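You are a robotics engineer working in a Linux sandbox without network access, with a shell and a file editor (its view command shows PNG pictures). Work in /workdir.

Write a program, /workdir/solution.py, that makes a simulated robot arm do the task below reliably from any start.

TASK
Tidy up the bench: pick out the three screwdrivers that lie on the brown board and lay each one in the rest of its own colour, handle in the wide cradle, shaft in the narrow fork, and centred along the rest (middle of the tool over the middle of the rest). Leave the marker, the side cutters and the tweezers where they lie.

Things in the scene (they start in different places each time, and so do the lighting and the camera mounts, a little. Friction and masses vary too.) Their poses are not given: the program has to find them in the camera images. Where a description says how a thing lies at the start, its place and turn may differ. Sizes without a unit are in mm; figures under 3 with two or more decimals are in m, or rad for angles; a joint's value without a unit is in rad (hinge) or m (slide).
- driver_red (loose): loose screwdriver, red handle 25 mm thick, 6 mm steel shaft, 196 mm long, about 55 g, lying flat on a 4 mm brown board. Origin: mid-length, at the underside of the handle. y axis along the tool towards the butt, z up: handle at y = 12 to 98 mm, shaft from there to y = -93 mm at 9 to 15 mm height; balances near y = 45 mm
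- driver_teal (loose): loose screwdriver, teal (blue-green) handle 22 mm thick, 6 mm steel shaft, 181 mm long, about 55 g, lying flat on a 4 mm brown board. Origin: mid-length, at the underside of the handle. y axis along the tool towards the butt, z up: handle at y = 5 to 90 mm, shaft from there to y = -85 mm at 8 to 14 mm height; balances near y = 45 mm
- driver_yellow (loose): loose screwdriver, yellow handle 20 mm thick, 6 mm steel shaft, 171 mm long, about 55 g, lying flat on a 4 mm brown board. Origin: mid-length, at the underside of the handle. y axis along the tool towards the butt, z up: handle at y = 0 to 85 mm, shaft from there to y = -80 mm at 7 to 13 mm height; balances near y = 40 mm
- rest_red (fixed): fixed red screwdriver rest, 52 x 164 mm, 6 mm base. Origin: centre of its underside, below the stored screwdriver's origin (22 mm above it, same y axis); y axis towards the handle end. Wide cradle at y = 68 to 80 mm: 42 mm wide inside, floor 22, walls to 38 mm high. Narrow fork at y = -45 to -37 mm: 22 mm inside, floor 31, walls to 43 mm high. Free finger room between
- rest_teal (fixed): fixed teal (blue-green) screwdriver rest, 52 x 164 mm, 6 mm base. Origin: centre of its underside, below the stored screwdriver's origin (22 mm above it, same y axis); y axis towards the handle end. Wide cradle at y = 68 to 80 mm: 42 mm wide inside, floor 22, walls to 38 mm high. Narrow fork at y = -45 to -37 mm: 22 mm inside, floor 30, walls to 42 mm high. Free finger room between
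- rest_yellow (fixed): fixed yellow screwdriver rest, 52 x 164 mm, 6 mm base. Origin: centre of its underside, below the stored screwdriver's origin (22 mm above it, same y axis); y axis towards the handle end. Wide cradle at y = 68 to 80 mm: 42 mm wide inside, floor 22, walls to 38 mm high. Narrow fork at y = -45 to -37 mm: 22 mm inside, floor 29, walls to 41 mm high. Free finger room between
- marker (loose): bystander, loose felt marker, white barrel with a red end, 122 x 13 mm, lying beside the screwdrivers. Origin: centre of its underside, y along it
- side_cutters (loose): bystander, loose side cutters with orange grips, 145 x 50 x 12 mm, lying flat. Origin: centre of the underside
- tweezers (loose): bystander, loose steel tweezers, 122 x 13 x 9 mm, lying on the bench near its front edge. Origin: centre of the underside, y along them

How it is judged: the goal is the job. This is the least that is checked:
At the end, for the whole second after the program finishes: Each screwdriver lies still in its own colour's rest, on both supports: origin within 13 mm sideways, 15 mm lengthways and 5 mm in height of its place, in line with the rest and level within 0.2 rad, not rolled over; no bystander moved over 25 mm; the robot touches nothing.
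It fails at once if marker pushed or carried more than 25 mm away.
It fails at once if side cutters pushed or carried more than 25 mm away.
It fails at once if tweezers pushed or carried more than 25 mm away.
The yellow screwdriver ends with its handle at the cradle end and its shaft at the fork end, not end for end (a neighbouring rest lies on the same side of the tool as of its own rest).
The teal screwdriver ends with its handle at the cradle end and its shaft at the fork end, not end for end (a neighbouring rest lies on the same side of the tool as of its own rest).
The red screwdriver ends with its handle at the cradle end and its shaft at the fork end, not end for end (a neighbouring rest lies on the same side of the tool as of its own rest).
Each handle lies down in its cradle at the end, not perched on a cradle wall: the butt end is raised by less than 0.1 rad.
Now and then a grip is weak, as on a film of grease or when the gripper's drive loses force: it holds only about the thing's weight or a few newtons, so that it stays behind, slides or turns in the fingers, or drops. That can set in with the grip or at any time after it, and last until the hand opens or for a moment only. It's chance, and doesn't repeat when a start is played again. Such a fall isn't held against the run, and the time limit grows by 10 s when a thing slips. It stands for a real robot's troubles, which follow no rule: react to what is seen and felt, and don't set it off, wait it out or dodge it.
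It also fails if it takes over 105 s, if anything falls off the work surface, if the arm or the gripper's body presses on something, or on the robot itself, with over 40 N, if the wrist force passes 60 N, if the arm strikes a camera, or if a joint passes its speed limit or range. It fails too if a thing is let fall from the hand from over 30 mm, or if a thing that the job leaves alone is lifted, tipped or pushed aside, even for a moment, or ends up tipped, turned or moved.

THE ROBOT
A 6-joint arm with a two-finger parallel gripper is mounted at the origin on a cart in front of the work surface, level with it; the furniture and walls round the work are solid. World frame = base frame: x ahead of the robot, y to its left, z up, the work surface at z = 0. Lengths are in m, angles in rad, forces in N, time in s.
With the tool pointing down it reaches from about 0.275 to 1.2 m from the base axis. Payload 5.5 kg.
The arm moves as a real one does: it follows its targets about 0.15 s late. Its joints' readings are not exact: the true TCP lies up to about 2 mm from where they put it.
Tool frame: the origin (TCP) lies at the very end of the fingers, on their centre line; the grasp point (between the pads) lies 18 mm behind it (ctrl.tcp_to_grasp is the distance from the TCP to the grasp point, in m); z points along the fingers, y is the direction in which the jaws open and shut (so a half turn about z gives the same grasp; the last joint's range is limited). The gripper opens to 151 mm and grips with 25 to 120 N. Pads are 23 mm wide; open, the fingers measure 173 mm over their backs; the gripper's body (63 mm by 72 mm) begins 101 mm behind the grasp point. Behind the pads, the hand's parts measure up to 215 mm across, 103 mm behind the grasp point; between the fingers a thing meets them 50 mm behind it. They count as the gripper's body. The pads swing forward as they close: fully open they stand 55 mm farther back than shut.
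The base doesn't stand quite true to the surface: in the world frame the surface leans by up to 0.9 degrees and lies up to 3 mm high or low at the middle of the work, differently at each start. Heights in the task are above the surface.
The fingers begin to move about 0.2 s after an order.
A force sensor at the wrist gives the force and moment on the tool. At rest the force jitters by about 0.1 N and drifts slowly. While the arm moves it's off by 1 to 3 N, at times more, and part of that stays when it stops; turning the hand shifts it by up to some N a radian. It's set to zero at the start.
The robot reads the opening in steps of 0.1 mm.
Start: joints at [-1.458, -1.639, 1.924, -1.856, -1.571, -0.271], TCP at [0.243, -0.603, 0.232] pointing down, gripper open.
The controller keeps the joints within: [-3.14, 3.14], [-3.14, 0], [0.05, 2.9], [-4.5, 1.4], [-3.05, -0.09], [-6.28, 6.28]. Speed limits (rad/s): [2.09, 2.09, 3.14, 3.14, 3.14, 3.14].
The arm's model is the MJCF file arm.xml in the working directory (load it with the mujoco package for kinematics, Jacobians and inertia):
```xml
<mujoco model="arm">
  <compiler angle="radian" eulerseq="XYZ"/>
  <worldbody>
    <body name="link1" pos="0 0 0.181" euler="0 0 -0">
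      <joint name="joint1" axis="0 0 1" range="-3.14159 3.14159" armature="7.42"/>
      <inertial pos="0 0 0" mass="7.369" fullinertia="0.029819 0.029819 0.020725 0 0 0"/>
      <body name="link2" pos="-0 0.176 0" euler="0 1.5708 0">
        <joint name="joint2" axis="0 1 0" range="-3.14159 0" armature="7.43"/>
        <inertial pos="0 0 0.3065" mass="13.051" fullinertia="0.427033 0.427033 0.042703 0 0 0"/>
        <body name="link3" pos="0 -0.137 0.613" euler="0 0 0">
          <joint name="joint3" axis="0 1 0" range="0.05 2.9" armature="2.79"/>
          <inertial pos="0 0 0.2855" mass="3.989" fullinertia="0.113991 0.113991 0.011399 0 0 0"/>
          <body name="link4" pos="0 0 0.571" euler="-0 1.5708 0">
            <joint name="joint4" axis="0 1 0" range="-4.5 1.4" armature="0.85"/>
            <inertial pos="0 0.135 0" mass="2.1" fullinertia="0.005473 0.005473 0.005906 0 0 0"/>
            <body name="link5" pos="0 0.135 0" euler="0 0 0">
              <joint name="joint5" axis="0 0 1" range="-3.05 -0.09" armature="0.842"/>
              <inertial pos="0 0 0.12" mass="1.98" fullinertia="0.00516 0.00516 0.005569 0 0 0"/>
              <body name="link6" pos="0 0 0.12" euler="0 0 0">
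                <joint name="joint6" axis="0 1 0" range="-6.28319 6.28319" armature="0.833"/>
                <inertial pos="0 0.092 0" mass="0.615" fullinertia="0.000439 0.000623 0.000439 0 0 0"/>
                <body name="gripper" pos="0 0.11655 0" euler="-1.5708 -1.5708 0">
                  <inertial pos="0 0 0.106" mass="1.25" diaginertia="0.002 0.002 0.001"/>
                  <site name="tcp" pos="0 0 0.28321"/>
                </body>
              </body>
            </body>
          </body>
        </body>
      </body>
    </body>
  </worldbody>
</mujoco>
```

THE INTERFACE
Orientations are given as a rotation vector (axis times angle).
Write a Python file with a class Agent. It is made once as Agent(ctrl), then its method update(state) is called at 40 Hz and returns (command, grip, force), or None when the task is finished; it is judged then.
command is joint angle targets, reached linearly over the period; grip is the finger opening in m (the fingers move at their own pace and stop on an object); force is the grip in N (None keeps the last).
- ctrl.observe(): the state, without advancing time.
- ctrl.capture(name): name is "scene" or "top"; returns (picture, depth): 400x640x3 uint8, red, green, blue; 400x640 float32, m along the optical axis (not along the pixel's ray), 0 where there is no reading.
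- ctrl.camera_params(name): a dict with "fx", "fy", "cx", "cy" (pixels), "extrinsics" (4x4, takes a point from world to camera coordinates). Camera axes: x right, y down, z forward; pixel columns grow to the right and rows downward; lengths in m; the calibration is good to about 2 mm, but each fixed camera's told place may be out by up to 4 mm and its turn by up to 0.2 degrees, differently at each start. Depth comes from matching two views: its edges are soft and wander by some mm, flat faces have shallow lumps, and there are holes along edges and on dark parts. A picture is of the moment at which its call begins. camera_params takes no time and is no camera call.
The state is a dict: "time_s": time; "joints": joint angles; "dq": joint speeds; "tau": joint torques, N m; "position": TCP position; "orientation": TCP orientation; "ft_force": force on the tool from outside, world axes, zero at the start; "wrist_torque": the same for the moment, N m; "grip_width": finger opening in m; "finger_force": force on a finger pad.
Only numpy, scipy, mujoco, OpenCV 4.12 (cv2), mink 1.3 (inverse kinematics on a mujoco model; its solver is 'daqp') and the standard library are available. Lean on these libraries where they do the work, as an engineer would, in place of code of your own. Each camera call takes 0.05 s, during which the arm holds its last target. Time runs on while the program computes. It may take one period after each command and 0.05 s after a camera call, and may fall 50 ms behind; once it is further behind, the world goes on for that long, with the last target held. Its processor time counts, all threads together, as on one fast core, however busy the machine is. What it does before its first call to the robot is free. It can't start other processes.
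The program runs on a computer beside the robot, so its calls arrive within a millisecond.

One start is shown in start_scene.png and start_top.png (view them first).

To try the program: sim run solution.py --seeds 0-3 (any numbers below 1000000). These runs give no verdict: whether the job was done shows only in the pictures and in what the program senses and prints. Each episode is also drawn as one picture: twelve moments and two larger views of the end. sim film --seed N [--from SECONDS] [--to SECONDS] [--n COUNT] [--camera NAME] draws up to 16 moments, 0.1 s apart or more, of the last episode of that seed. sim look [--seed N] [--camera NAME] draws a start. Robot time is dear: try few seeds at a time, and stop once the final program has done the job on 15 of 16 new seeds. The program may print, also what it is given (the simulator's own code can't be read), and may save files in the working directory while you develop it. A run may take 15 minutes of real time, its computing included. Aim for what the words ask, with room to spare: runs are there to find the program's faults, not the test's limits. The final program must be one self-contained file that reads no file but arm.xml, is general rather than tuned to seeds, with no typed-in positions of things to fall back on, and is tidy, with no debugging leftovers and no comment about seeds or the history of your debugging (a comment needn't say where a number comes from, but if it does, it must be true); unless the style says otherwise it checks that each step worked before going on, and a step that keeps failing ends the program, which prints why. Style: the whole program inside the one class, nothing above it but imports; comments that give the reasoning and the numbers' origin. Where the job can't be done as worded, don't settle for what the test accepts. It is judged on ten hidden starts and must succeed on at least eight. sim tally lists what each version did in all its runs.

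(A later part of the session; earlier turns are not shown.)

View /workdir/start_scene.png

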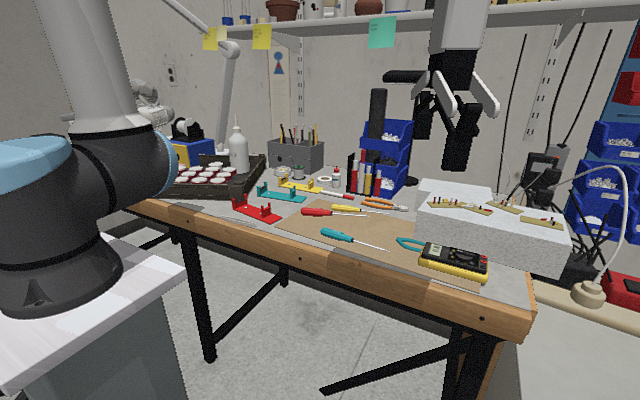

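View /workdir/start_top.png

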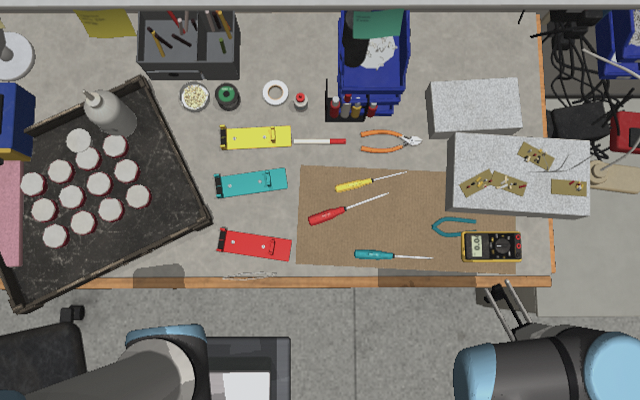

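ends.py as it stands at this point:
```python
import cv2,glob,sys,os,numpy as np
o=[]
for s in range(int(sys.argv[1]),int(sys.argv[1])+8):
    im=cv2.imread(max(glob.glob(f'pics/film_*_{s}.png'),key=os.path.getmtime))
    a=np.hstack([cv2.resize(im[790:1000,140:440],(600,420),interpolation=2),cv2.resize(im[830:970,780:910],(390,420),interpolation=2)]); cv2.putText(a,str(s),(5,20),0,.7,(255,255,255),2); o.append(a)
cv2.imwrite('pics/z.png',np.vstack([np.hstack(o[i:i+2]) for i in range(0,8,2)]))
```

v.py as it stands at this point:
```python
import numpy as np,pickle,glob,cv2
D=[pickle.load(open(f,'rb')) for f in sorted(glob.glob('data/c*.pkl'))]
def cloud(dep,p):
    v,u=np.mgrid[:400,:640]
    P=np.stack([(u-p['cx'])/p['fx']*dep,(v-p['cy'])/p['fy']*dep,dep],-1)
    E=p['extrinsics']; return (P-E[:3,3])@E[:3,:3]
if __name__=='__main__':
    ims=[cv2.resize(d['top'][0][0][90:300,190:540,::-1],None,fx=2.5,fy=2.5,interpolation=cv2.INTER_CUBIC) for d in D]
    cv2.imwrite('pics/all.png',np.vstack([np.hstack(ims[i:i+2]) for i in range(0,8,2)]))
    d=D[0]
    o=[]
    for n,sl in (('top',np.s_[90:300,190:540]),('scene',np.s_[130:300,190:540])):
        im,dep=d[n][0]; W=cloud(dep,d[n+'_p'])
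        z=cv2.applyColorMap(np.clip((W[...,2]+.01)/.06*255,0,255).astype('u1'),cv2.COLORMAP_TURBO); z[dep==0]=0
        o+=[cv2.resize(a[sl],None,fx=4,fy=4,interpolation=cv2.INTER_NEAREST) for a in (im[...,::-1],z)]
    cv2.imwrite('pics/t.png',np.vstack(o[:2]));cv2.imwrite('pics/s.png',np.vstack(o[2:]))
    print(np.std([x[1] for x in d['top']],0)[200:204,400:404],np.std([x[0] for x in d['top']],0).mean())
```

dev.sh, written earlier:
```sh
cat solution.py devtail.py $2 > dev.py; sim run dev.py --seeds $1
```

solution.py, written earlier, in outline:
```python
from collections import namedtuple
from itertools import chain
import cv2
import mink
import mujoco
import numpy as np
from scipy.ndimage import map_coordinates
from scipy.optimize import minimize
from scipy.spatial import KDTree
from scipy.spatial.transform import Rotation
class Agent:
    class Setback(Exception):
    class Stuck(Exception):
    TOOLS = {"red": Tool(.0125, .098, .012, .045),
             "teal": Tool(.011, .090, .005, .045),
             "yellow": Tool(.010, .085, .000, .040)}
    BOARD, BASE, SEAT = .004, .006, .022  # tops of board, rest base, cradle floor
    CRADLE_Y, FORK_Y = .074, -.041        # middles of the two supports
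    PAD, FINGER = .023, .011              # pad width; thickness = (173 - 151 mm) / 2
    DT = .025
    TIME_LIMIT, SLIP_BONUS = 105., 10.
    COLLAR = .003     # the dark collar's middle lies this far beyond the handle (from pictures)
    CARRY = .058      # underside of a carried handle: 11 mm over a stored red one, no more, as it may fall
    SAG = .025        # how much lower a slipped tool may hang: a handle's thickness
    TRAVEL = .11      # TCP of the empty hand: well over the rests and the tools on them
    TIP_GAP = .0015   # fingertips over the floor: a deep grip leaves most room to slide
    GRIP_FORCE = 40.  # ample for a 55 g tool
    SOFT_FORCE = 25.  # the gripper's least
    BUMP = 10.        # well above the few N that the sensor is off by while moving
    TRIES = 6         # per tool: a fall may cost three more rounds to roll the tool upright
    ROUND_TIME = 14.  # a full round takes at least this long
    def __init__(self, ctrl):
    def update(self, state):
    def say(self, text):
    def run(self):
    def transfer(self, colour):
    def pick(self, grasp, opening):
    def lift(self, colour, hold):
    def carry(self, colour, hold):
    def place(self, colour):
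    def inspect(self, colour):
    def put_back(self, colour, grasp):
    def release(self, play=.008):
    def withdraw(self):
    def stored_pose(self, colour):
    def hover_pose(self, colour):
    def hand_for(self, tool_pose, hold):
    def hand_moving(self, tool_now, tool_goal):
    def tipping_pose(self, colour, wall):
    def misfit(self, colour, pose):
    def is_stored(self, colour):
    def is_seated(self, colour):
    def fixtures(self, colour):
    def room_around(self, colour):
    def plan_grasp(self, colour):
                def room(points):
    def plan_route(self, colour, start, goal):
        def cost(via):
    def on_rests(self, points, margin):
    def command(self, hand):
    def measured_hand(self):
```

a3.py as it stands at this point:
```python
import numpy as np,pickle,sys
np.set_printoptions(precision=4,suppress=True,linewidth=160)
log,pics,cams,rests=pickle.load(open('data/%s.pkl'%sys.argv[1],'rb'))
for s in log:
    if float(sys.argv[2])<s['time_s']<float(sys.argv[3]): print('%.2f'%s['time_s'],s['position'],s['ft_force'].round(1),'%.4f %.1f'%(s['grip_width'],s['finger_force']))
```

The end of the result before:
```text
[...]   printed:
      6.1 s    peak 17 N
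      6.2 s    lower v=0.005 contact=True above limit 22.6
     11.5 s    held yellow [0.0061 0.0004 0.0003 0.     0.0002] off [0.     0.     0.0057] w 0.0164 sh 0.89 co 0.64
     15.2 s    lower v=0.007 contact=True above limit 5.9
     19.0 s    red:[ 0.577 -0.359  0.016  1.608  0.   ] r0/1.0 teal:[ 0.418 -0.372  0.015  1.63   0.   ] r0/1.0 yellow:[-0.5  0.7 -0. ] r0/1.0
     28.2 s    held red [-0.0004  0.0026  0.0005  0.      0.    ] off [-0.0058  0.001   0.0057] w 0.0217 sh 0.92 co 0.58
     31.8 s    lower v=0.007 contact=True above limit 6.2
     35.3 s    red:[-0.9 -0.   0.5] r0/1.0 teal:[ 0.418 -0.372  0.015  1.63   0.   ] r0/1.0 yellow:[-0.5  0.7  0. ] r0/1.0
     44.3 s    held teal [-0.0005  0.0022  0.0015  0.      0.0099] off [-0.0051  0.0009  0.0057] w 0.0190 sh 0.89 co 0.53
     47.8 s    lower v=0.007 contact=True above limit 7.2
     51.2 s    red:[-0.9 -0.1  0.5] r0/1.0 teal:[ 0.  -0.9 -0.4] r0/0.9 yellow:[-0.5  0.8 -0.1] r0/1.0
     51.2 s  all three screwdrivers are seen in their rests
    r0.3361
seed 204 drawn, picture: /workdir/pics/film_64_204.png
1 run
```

```bash
cd /workdir; sim run solution.py --seeds 300-307 | grep -v drawn; python ends.py 300
```

View /workdir/pics/z.png

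```text
seed 300: ran (54.66 s, 1.73 s of it while the program computed)
  peaks (forces smoothed over 0.04 s; joint_speed as a share of its limit): {'wrist_N': 11.33, 'joint_speed': 0.5}
  printed:
     53.2 s  all three screwdrivers are seen in their rests
seed 301: ran (55.39 s, 1.89 s of it while the program computed)
  peaks (forces smoothed over 0.04 s; joint_speed as a share of its limit): {'wrist_N': 12.86, 'joint_speed': 0.49}
  printed:
     53.9 s  all three screwdrivers are seen in their rests
seed 302: ran (53.58 s, 1.81 s of it while the program computed)
  peaks (forces smoothed over 0.04 s; joint_speed as a share of its limit): {'wrist_N': 10.18, 'joint_speed': 0.5}
  printed:
     52.0 s  all three screwdrivers are seen in their rests
seed 303: ran (65.03 s, 2.48 s of it while the program computed)
  peaks (forces smoothed over 0.04 s; joint_speed as a share of its limit): {'wrist_N': 13.92, 'joint_speed': 0.51}
  printed:
     11.4 s  red: the grip went weak on lifting
     63.5 s  all three screwdrivers are seen in their rests
seed 304: ran (54.47 s, 1.69 s of it while the program computed)
  peaks (forces smoothed over 0.04 s; joint_speed as a share of its limit): {'wrist_N': 8.44, 'joint_speed': 0.49}
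  printed:
     53.0 s  all three screwdrivers are seen in their rests
seed 305: ran (54.53 s, 1.9 s of it while the program computed)
  peaks (forces smoothed over 0.04 s; joint_speed as a share of its limit): {'wrist_N': 11.06, 'joint_speed': 0.5}
  printed:
     53.0 s  all three screwdrivers are seen in their rests
seed 306: ran (55.23 s, 1.8 s of it while the program computed)
  peaks (forces smoothed over 0.04 s; joint_speed as a share of its limit): {'wrist_N': 10.49, 'joint_speed': 0.49}
  printed:
     53.7 s  all three screwdrivers are seen in their rests
seed 307: ran (63.88 s, 2.17 s of it while the program computed)
  peaks (forces smoothed over 0.04 s; joint_speed as a share of its limit): {'wrist_N': 9.46, 'joint_speed': 0.49}
  printed:
     10.9 s  red: the grip went weak on lifting
     62.4 s  all three screwdrivers are seen in their rests
8 run
```

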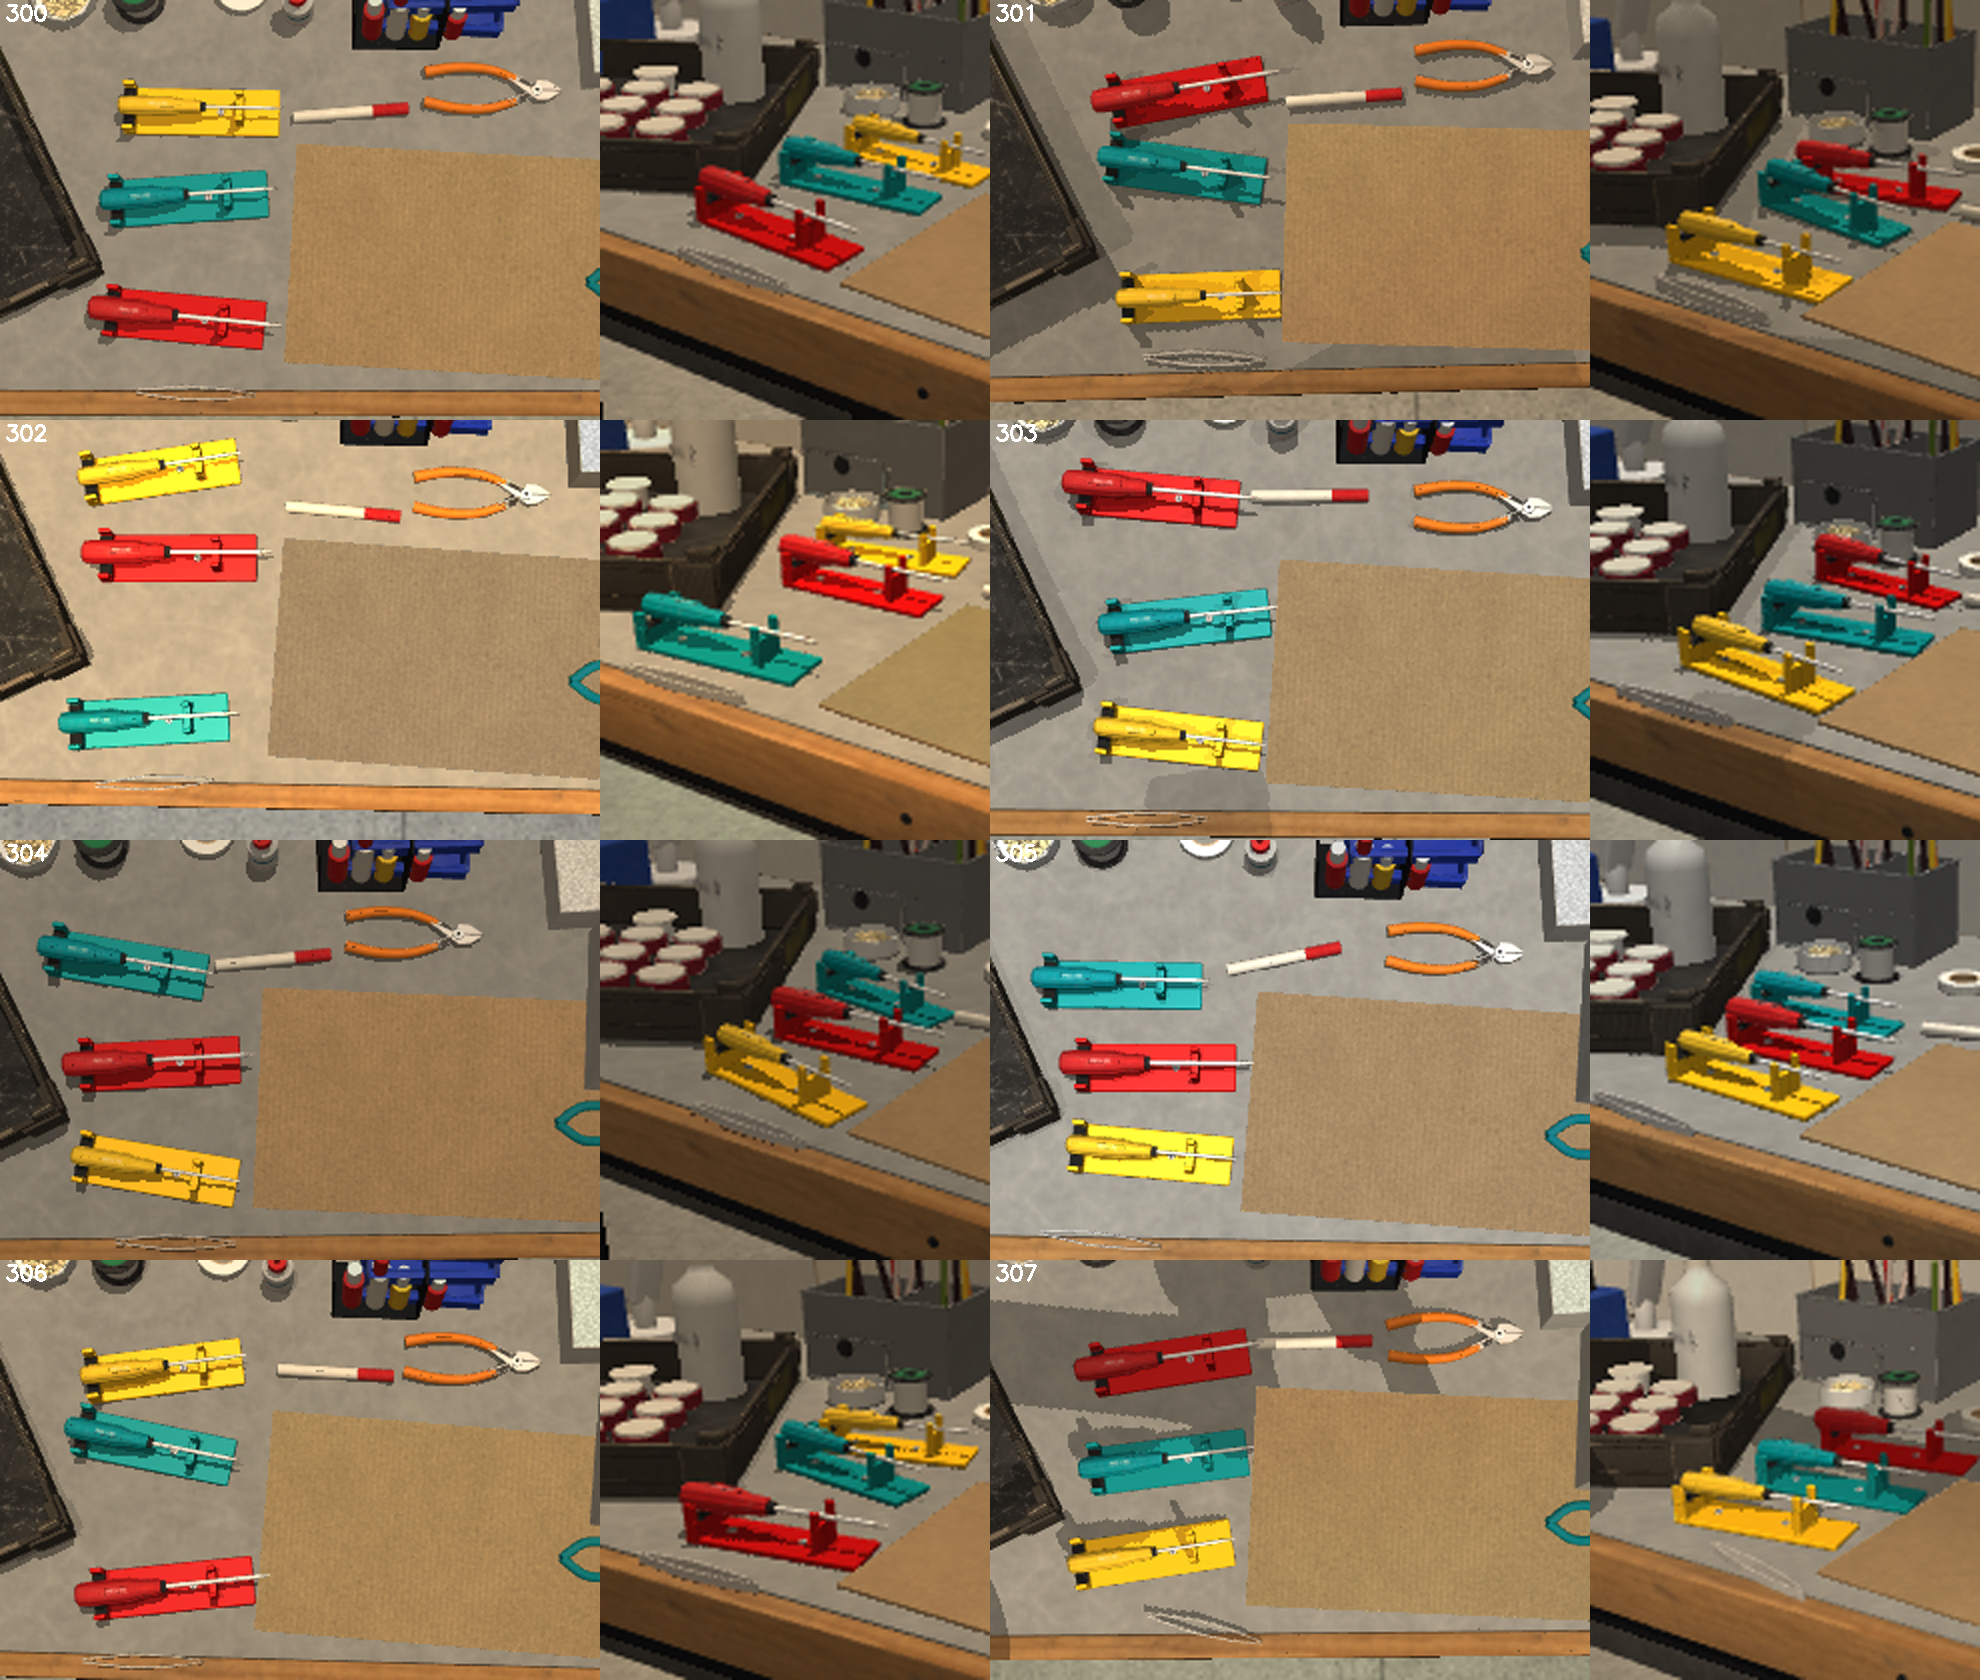

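```bash
cd /workdir; sim run solution.py --seeds 308-315 | grep -v drawn; python ends.py 308
```

View /workdir/pics/z.png

```text
seed 308: ran (55.73 s, 1.81 s of it while the program computed)
  peaks (forces smoothed over 0.04 s; joint_speed as a share of its limit): {'wrist_N': 12.08, 'joint_speed': 0.5}
  printed:
     54.2 s  all three screwdrivers are seen in their rests
seed 309: ran (68.33 s, 2.26 s of it while the program computed)
  peaks (forces smoothed over 0.04 s; joint_speed as a share of its limit): {'wrist_N': 10.17, 'joint_speed': 0.52}
  printed:
     31.5 s  red: the grip went weak on lifting
     66.8 s  all three screwdrivers are seen in their rests
seed 310: ran (53.95 s, 2.02 s of it while the program computed)
  peaks (forces smoothed over 0.04 s; joint_speed as a share of its limit): {'wrist_N': 8.7, 'joint_speed': 0.49}
  printed:
     52.4 s  all three screwdrivers are seen in their rests
seed 311: ran (54.99 s, 1.82 s of it while the program computed)
  peaks (forces smoothed over 0.04 s; joint_speed as a share of its limit): {'wrist_N': 8.84, 'joint_speed': 0.5}
  printed:
     53.5 s  all three screwdrivers are seen in their rests
seed 312: ran (69.23 s, 2.28 s of it while the program computed)
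  peaks (forces smoothed over 0.04 s; joint_speed as a share of its limit): {'wrist_N': 9.65, 'joint_speed': 0.52}
  printed:
     33.0 s  red: the grip went weak on lifting
     67.7 s  all three screwdrivers are seen in their rests
seed 313: ran (55.08 s, 1.76 s of it while the program computed)
  peaks (forces smoothed over 0.04 s; joint_speed as a share of its limit): {'wrist_N': 10.03, 'joint_speed': 0.5}
  printed:
     53.6 s  all three screwdrivers are seen in their rests
seed 314: ran (54.83 s, 1.68 s of it while the program computed)
  peaks (forces smoothed over 0.04 s; joint_speed as a share of its limit): {'wrist_N': 10.77, 'joint_speed': 0.5}
  printed:
     53.3 s  all three screwdrivers are seen in their rests
seed 315: ran (55.72 s, 1.67 s of it while the program computed)
  peaks (forces smoothed over 0.04 s; joint_speed as a share of its limit): {'wrist_N': 17.06, 'joint_speed': 0.49}
  printed:
     54.2 s  all three screwdrivers are seen in their rests
8 run
```

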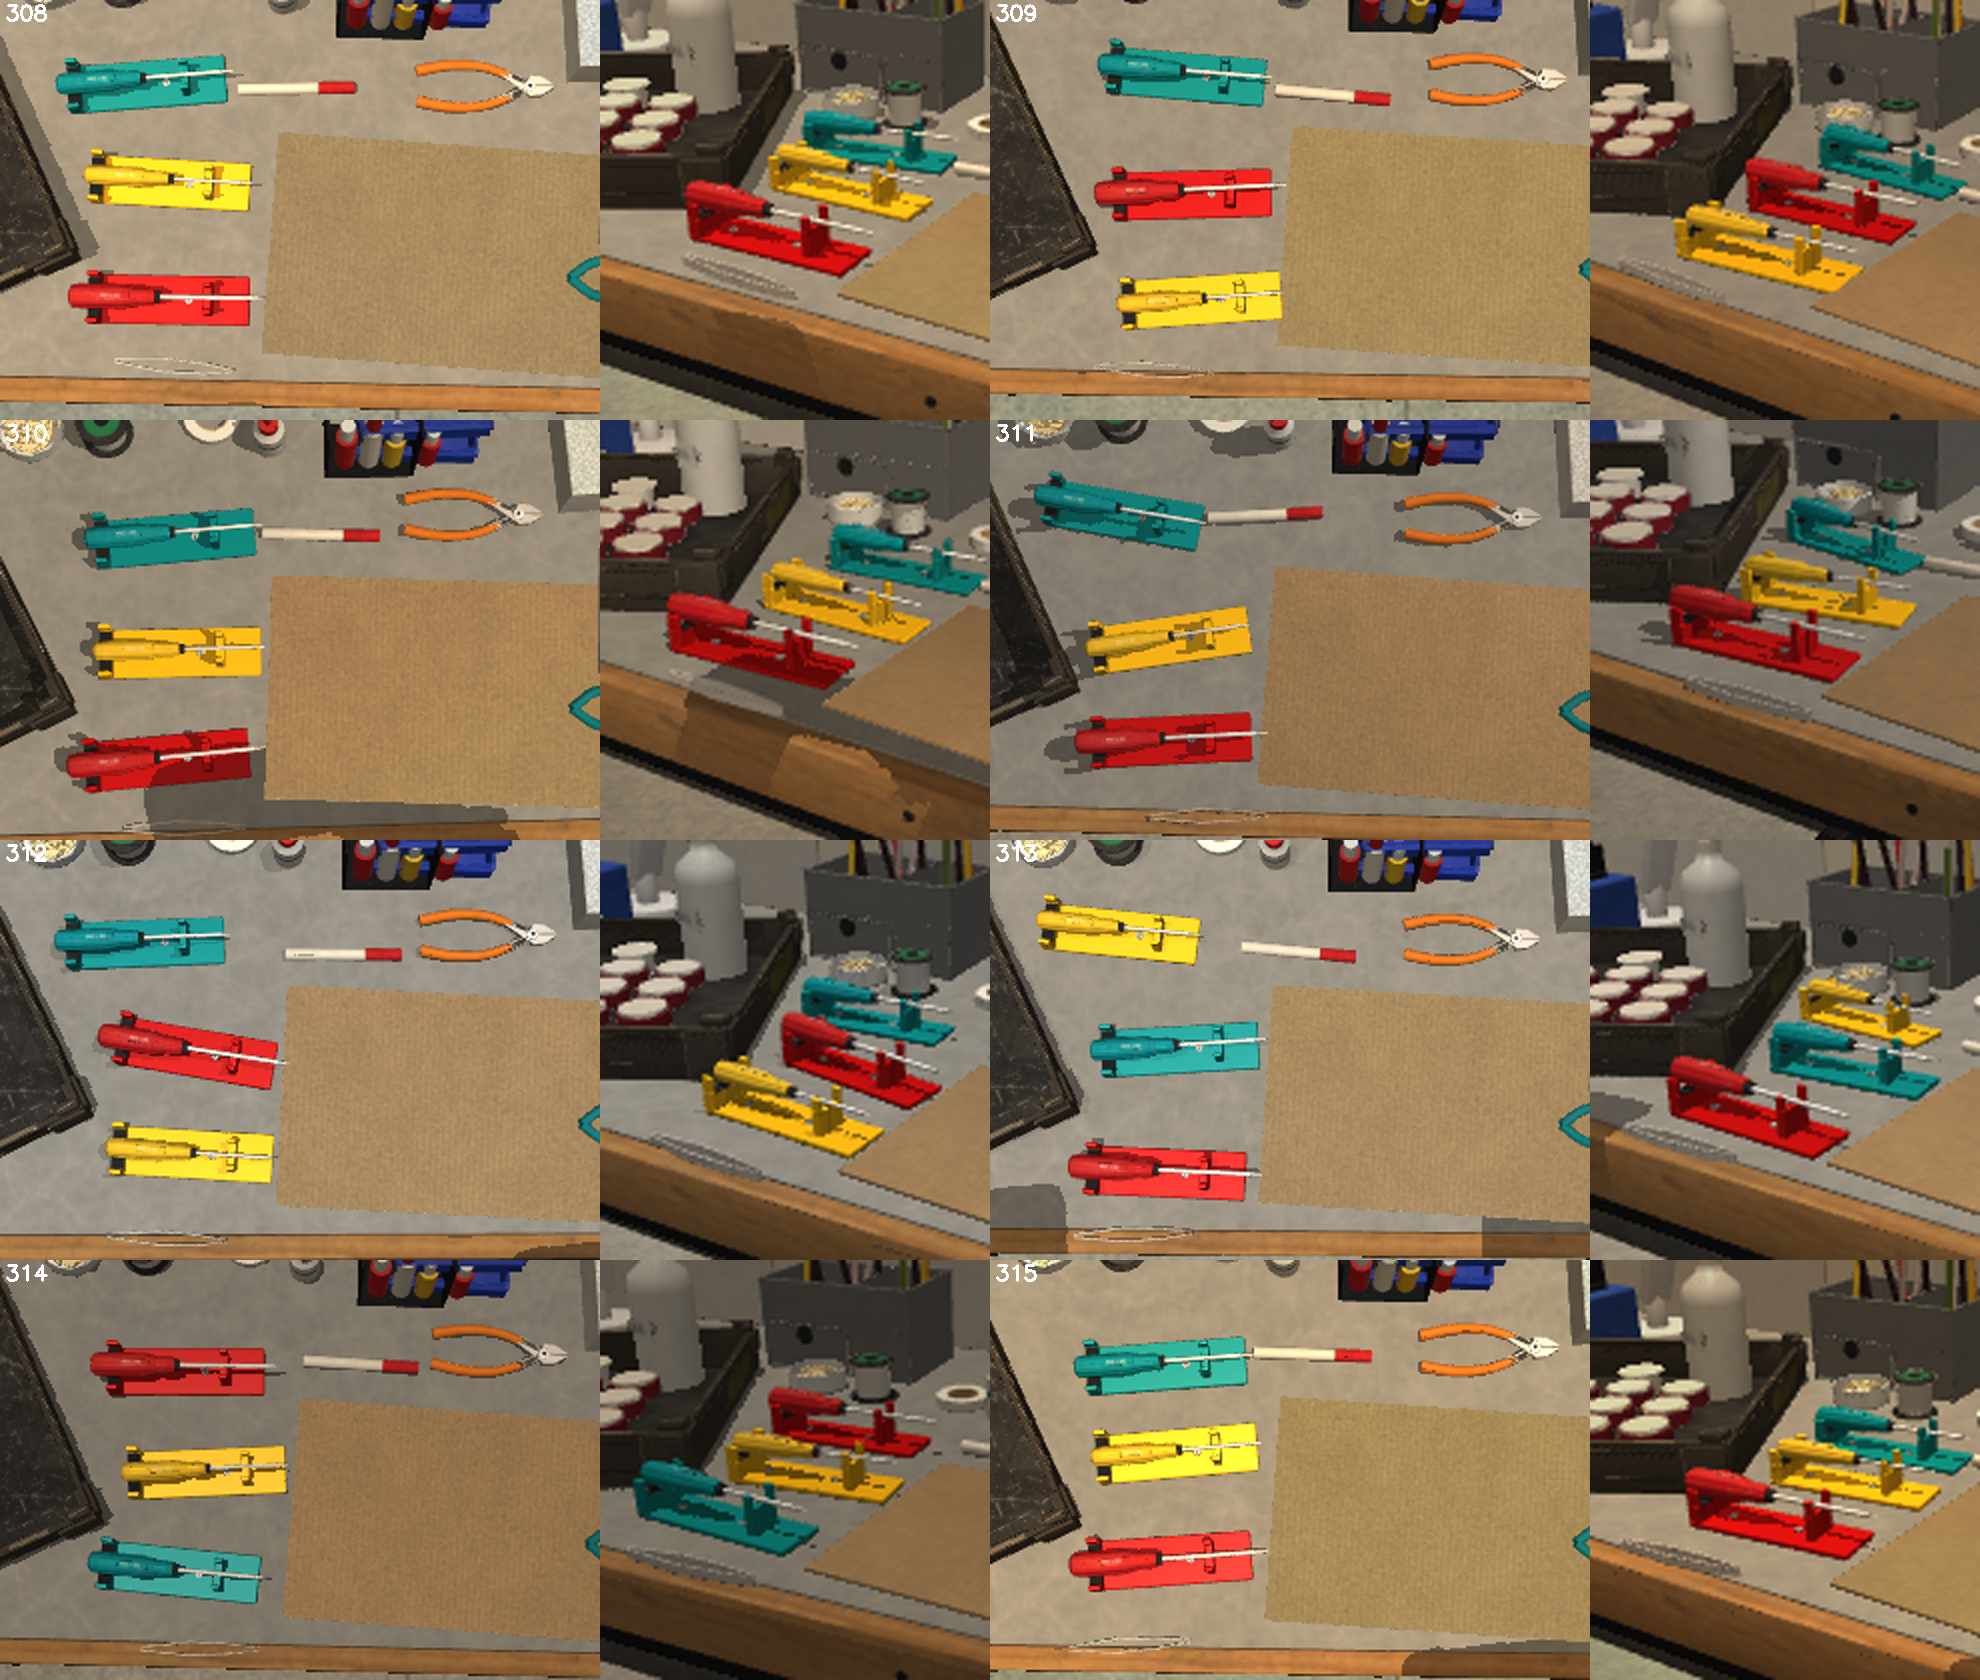

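```bash
cd /workdir; cat > t5.py <<'E'
from v import *
from solution import Agent
np.set_printoptions(precision=4,suppress=True)
class C:
    def __init__(s,d): s.d=d
    def capture(s,n): return s.d[n][0]
    def observe(s): return s.d['state']
    def camera_params(s,n): return s.d[n+'_p']
a=Agent(C(D[0])); a.survey()
for c,t in a.TOOLS.items():
  for w in (1,-1):
    a.rolled[c]=w; r=a.rests[c]; seen=a.hover_pose(c); a.hand=a.hand_for(seen,[0,0,a.TIP_GAP-t.radius]); a.held_width=.02
    a.state=dict(a.state,grip_width=.02,ft_force=np.zeros(3)); a.find_held=lambda *k:seen.copy(); a.say=lambda s:None
    for _ in range(2):
        for _ in range(30): a.command(a.hand)
    for _ in a.place(c): pass
    g=a.tipping_pose(c,w); L=lambda y:a.frame(r)@(a.shifted(g,[y-t.balance,0,0])-r)[:3]
    print(c,w,'cradle',L(.074)-[0,0,t.radius],'fork',L(-.041)-[0,0,.003],'hand',a.frame(r)@(a.hand-r)[:3],a.hand[3:]-r[3:])
E
python t5.py; sim tally | tail -12; mkdir -p dev; mv a[0-9].py t[0-9].py v.py v2.py base.py cap.py e1.py dev.py dev.sh *tail.py one.py tip.py ends.py data dev/; rm -rf __pycache__; ls; grep -niE "seed|debug|open\(|pickle" solution.py
```

```text
red 1 cradle [0.0723 0.0148 0.0389] fork [-0.041   0.002   0.0335] hand [0.0452 0.0117 0.0307] [0.1126 0.1297]
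red -1 cradle [ 0.0723 -0.0148  0.0389] fork [-0.041  -0.002   0.0335] hand [ 0.0452 -0.0117  0.0307] [-0.1126  0.1297]
teal 1 cradle [0.0723 0.0148 0.0389] fork [-0.041  0.002  0.032] hand [0.045  0.0117 0.0307] [0.1126 0.1297]
teal -1 cradle [ 0.0723 -0.0148  0.0389] fork [-0.041 -0.002  0.032] hand [ 0.045  -0.0117  0.0307] [-0.1126  0.1297]
yellow 1 cradle [0.0723 0.0148 0.0389] fork [-0.041  0.002  0.031] hand [0.0399 0.0111 0.03  ] [0.1126 0.1297]
yellow -1 cradle [ 0.0723 -0.0148  0.0389] fork [-0.041 -0.002  0.031] hand [ 0.0399 -0.0111  0.03  ] [-0.1126  0.1297]
version 3, e1.py: 1 runs, on seeds 4; peak wrist force 18 N, highest fall 1 mm, largest shift of a thing to be left alone 0 mm
version 4, dev.py: 4 runs, on seeds 0-3; peak wrist force 14 N, highest fall 0 mm, largest shift of a thing to be left alone 0 mm
version 5, dev.py: 4 runs, on seeds 10-13; peak wrist force 21 N, highest fall 41 mm, largest shift of a thing to be left alone 14 mm
version 6, dev.py: 3 runs, on seeds 14-16; peak wrist force 12 N, highest fall 1 mm, largest shift of a thing to be left alone 0 mm
version 7, cap.py: 24 runs, on seeds 100-123; peak wrist force 0 N, highest fall 0 mm, largest shift of a thing to be left alone 0 mm
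version 8, dev.py: 4 runs, on seeds 12,17-19; peak wrist force 38 N, highest fall 40 mm, largest shift of a thing to be left alone 0 mm
version 9, dev.py: 1 runs, on seeds 17; peak wrist force 17 N, highest fall 8 mm, largest shift of a thing to be left alone 0 mm
version 10, dev.py: 4 runs, on seeds 14,105,117-118; peak wrist force 14 N, highest fall 0 mm, largest shift of a thing to be left alone 0 mm
version 11, solution.py: 8 runs, on seeds 200-207; peak wrist force 27 N, highest fall 0 mm, largest shift of a thing to be left alone 0 mm
version 12, dev.py: 1 runs, on seeds 204; peak wrist force 27 N, highest fall 0 mm, largest shift of a thing to be left alone 0 mm
version 13, dev.py: 1 runs, on seeds 204; peak wrist force 12 N, highest fall 0 mm, largest shift of a thing to be left alone 0 mm
version 14, solution.py as it stands: 16 runs, on seeds 300-315; peak wrist force 17 N, highest fall 0 mm, largest shift of a thing to be left alone 0 mm
arm.xml
dev
pics
solution.py
start_scene.png
start_top.png
```

```bash
cd /workdir/dev; cat > a8.py <<'E'
import pickle,cv2,numpy as np
rows=[]
for n in ('r0.3684','r0.3362','r0.3775'):
    log,pics,cams,rests=pickle.load(open('data/%s.pkl'%n,'rb'))
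    T=[p for p in pics if p[1]=='top' and min(log,key=lambda s:abs(s['time_s']-p[0]))['position'][1]<-.59]
    g=[cv2.imdecode(p[2],1)[100:300,190:440,::-1] for p in T]
    row=[cv2.putText(np.ascontiguousarray(cv2.addWeighted(x,.5,g[0],.5,0)),'%s %.0f'%(n,p[0]),(3,12),0,.4,(255,255,255)) for x,p in list(zip(g,T))[1:]]
    row+=[row[0]*0]*(7-len(row)); rows.append(np.hstack(row[:7]))
cv2.imwrite('../pics/z.png',np.vstack(rows))
E
python a8.py
```

View /workdir/pics/z.png

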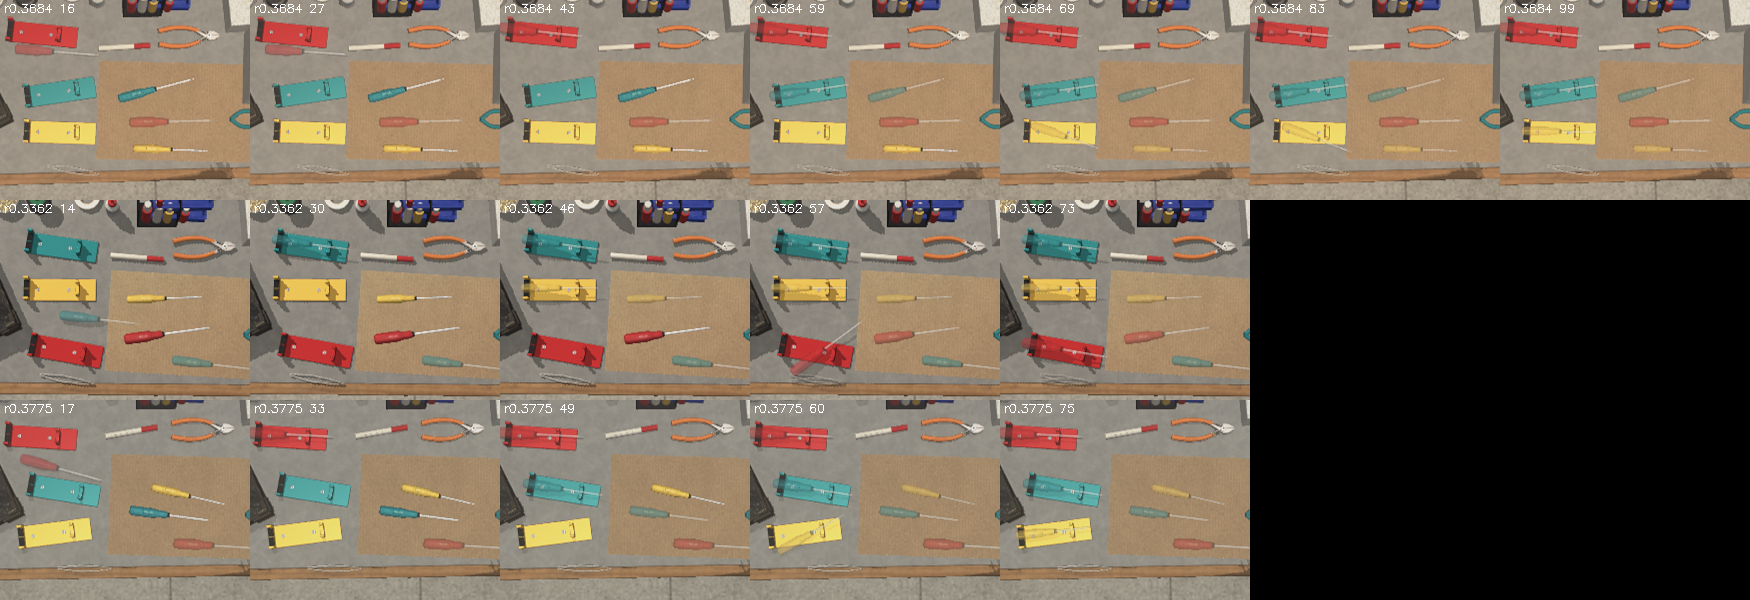

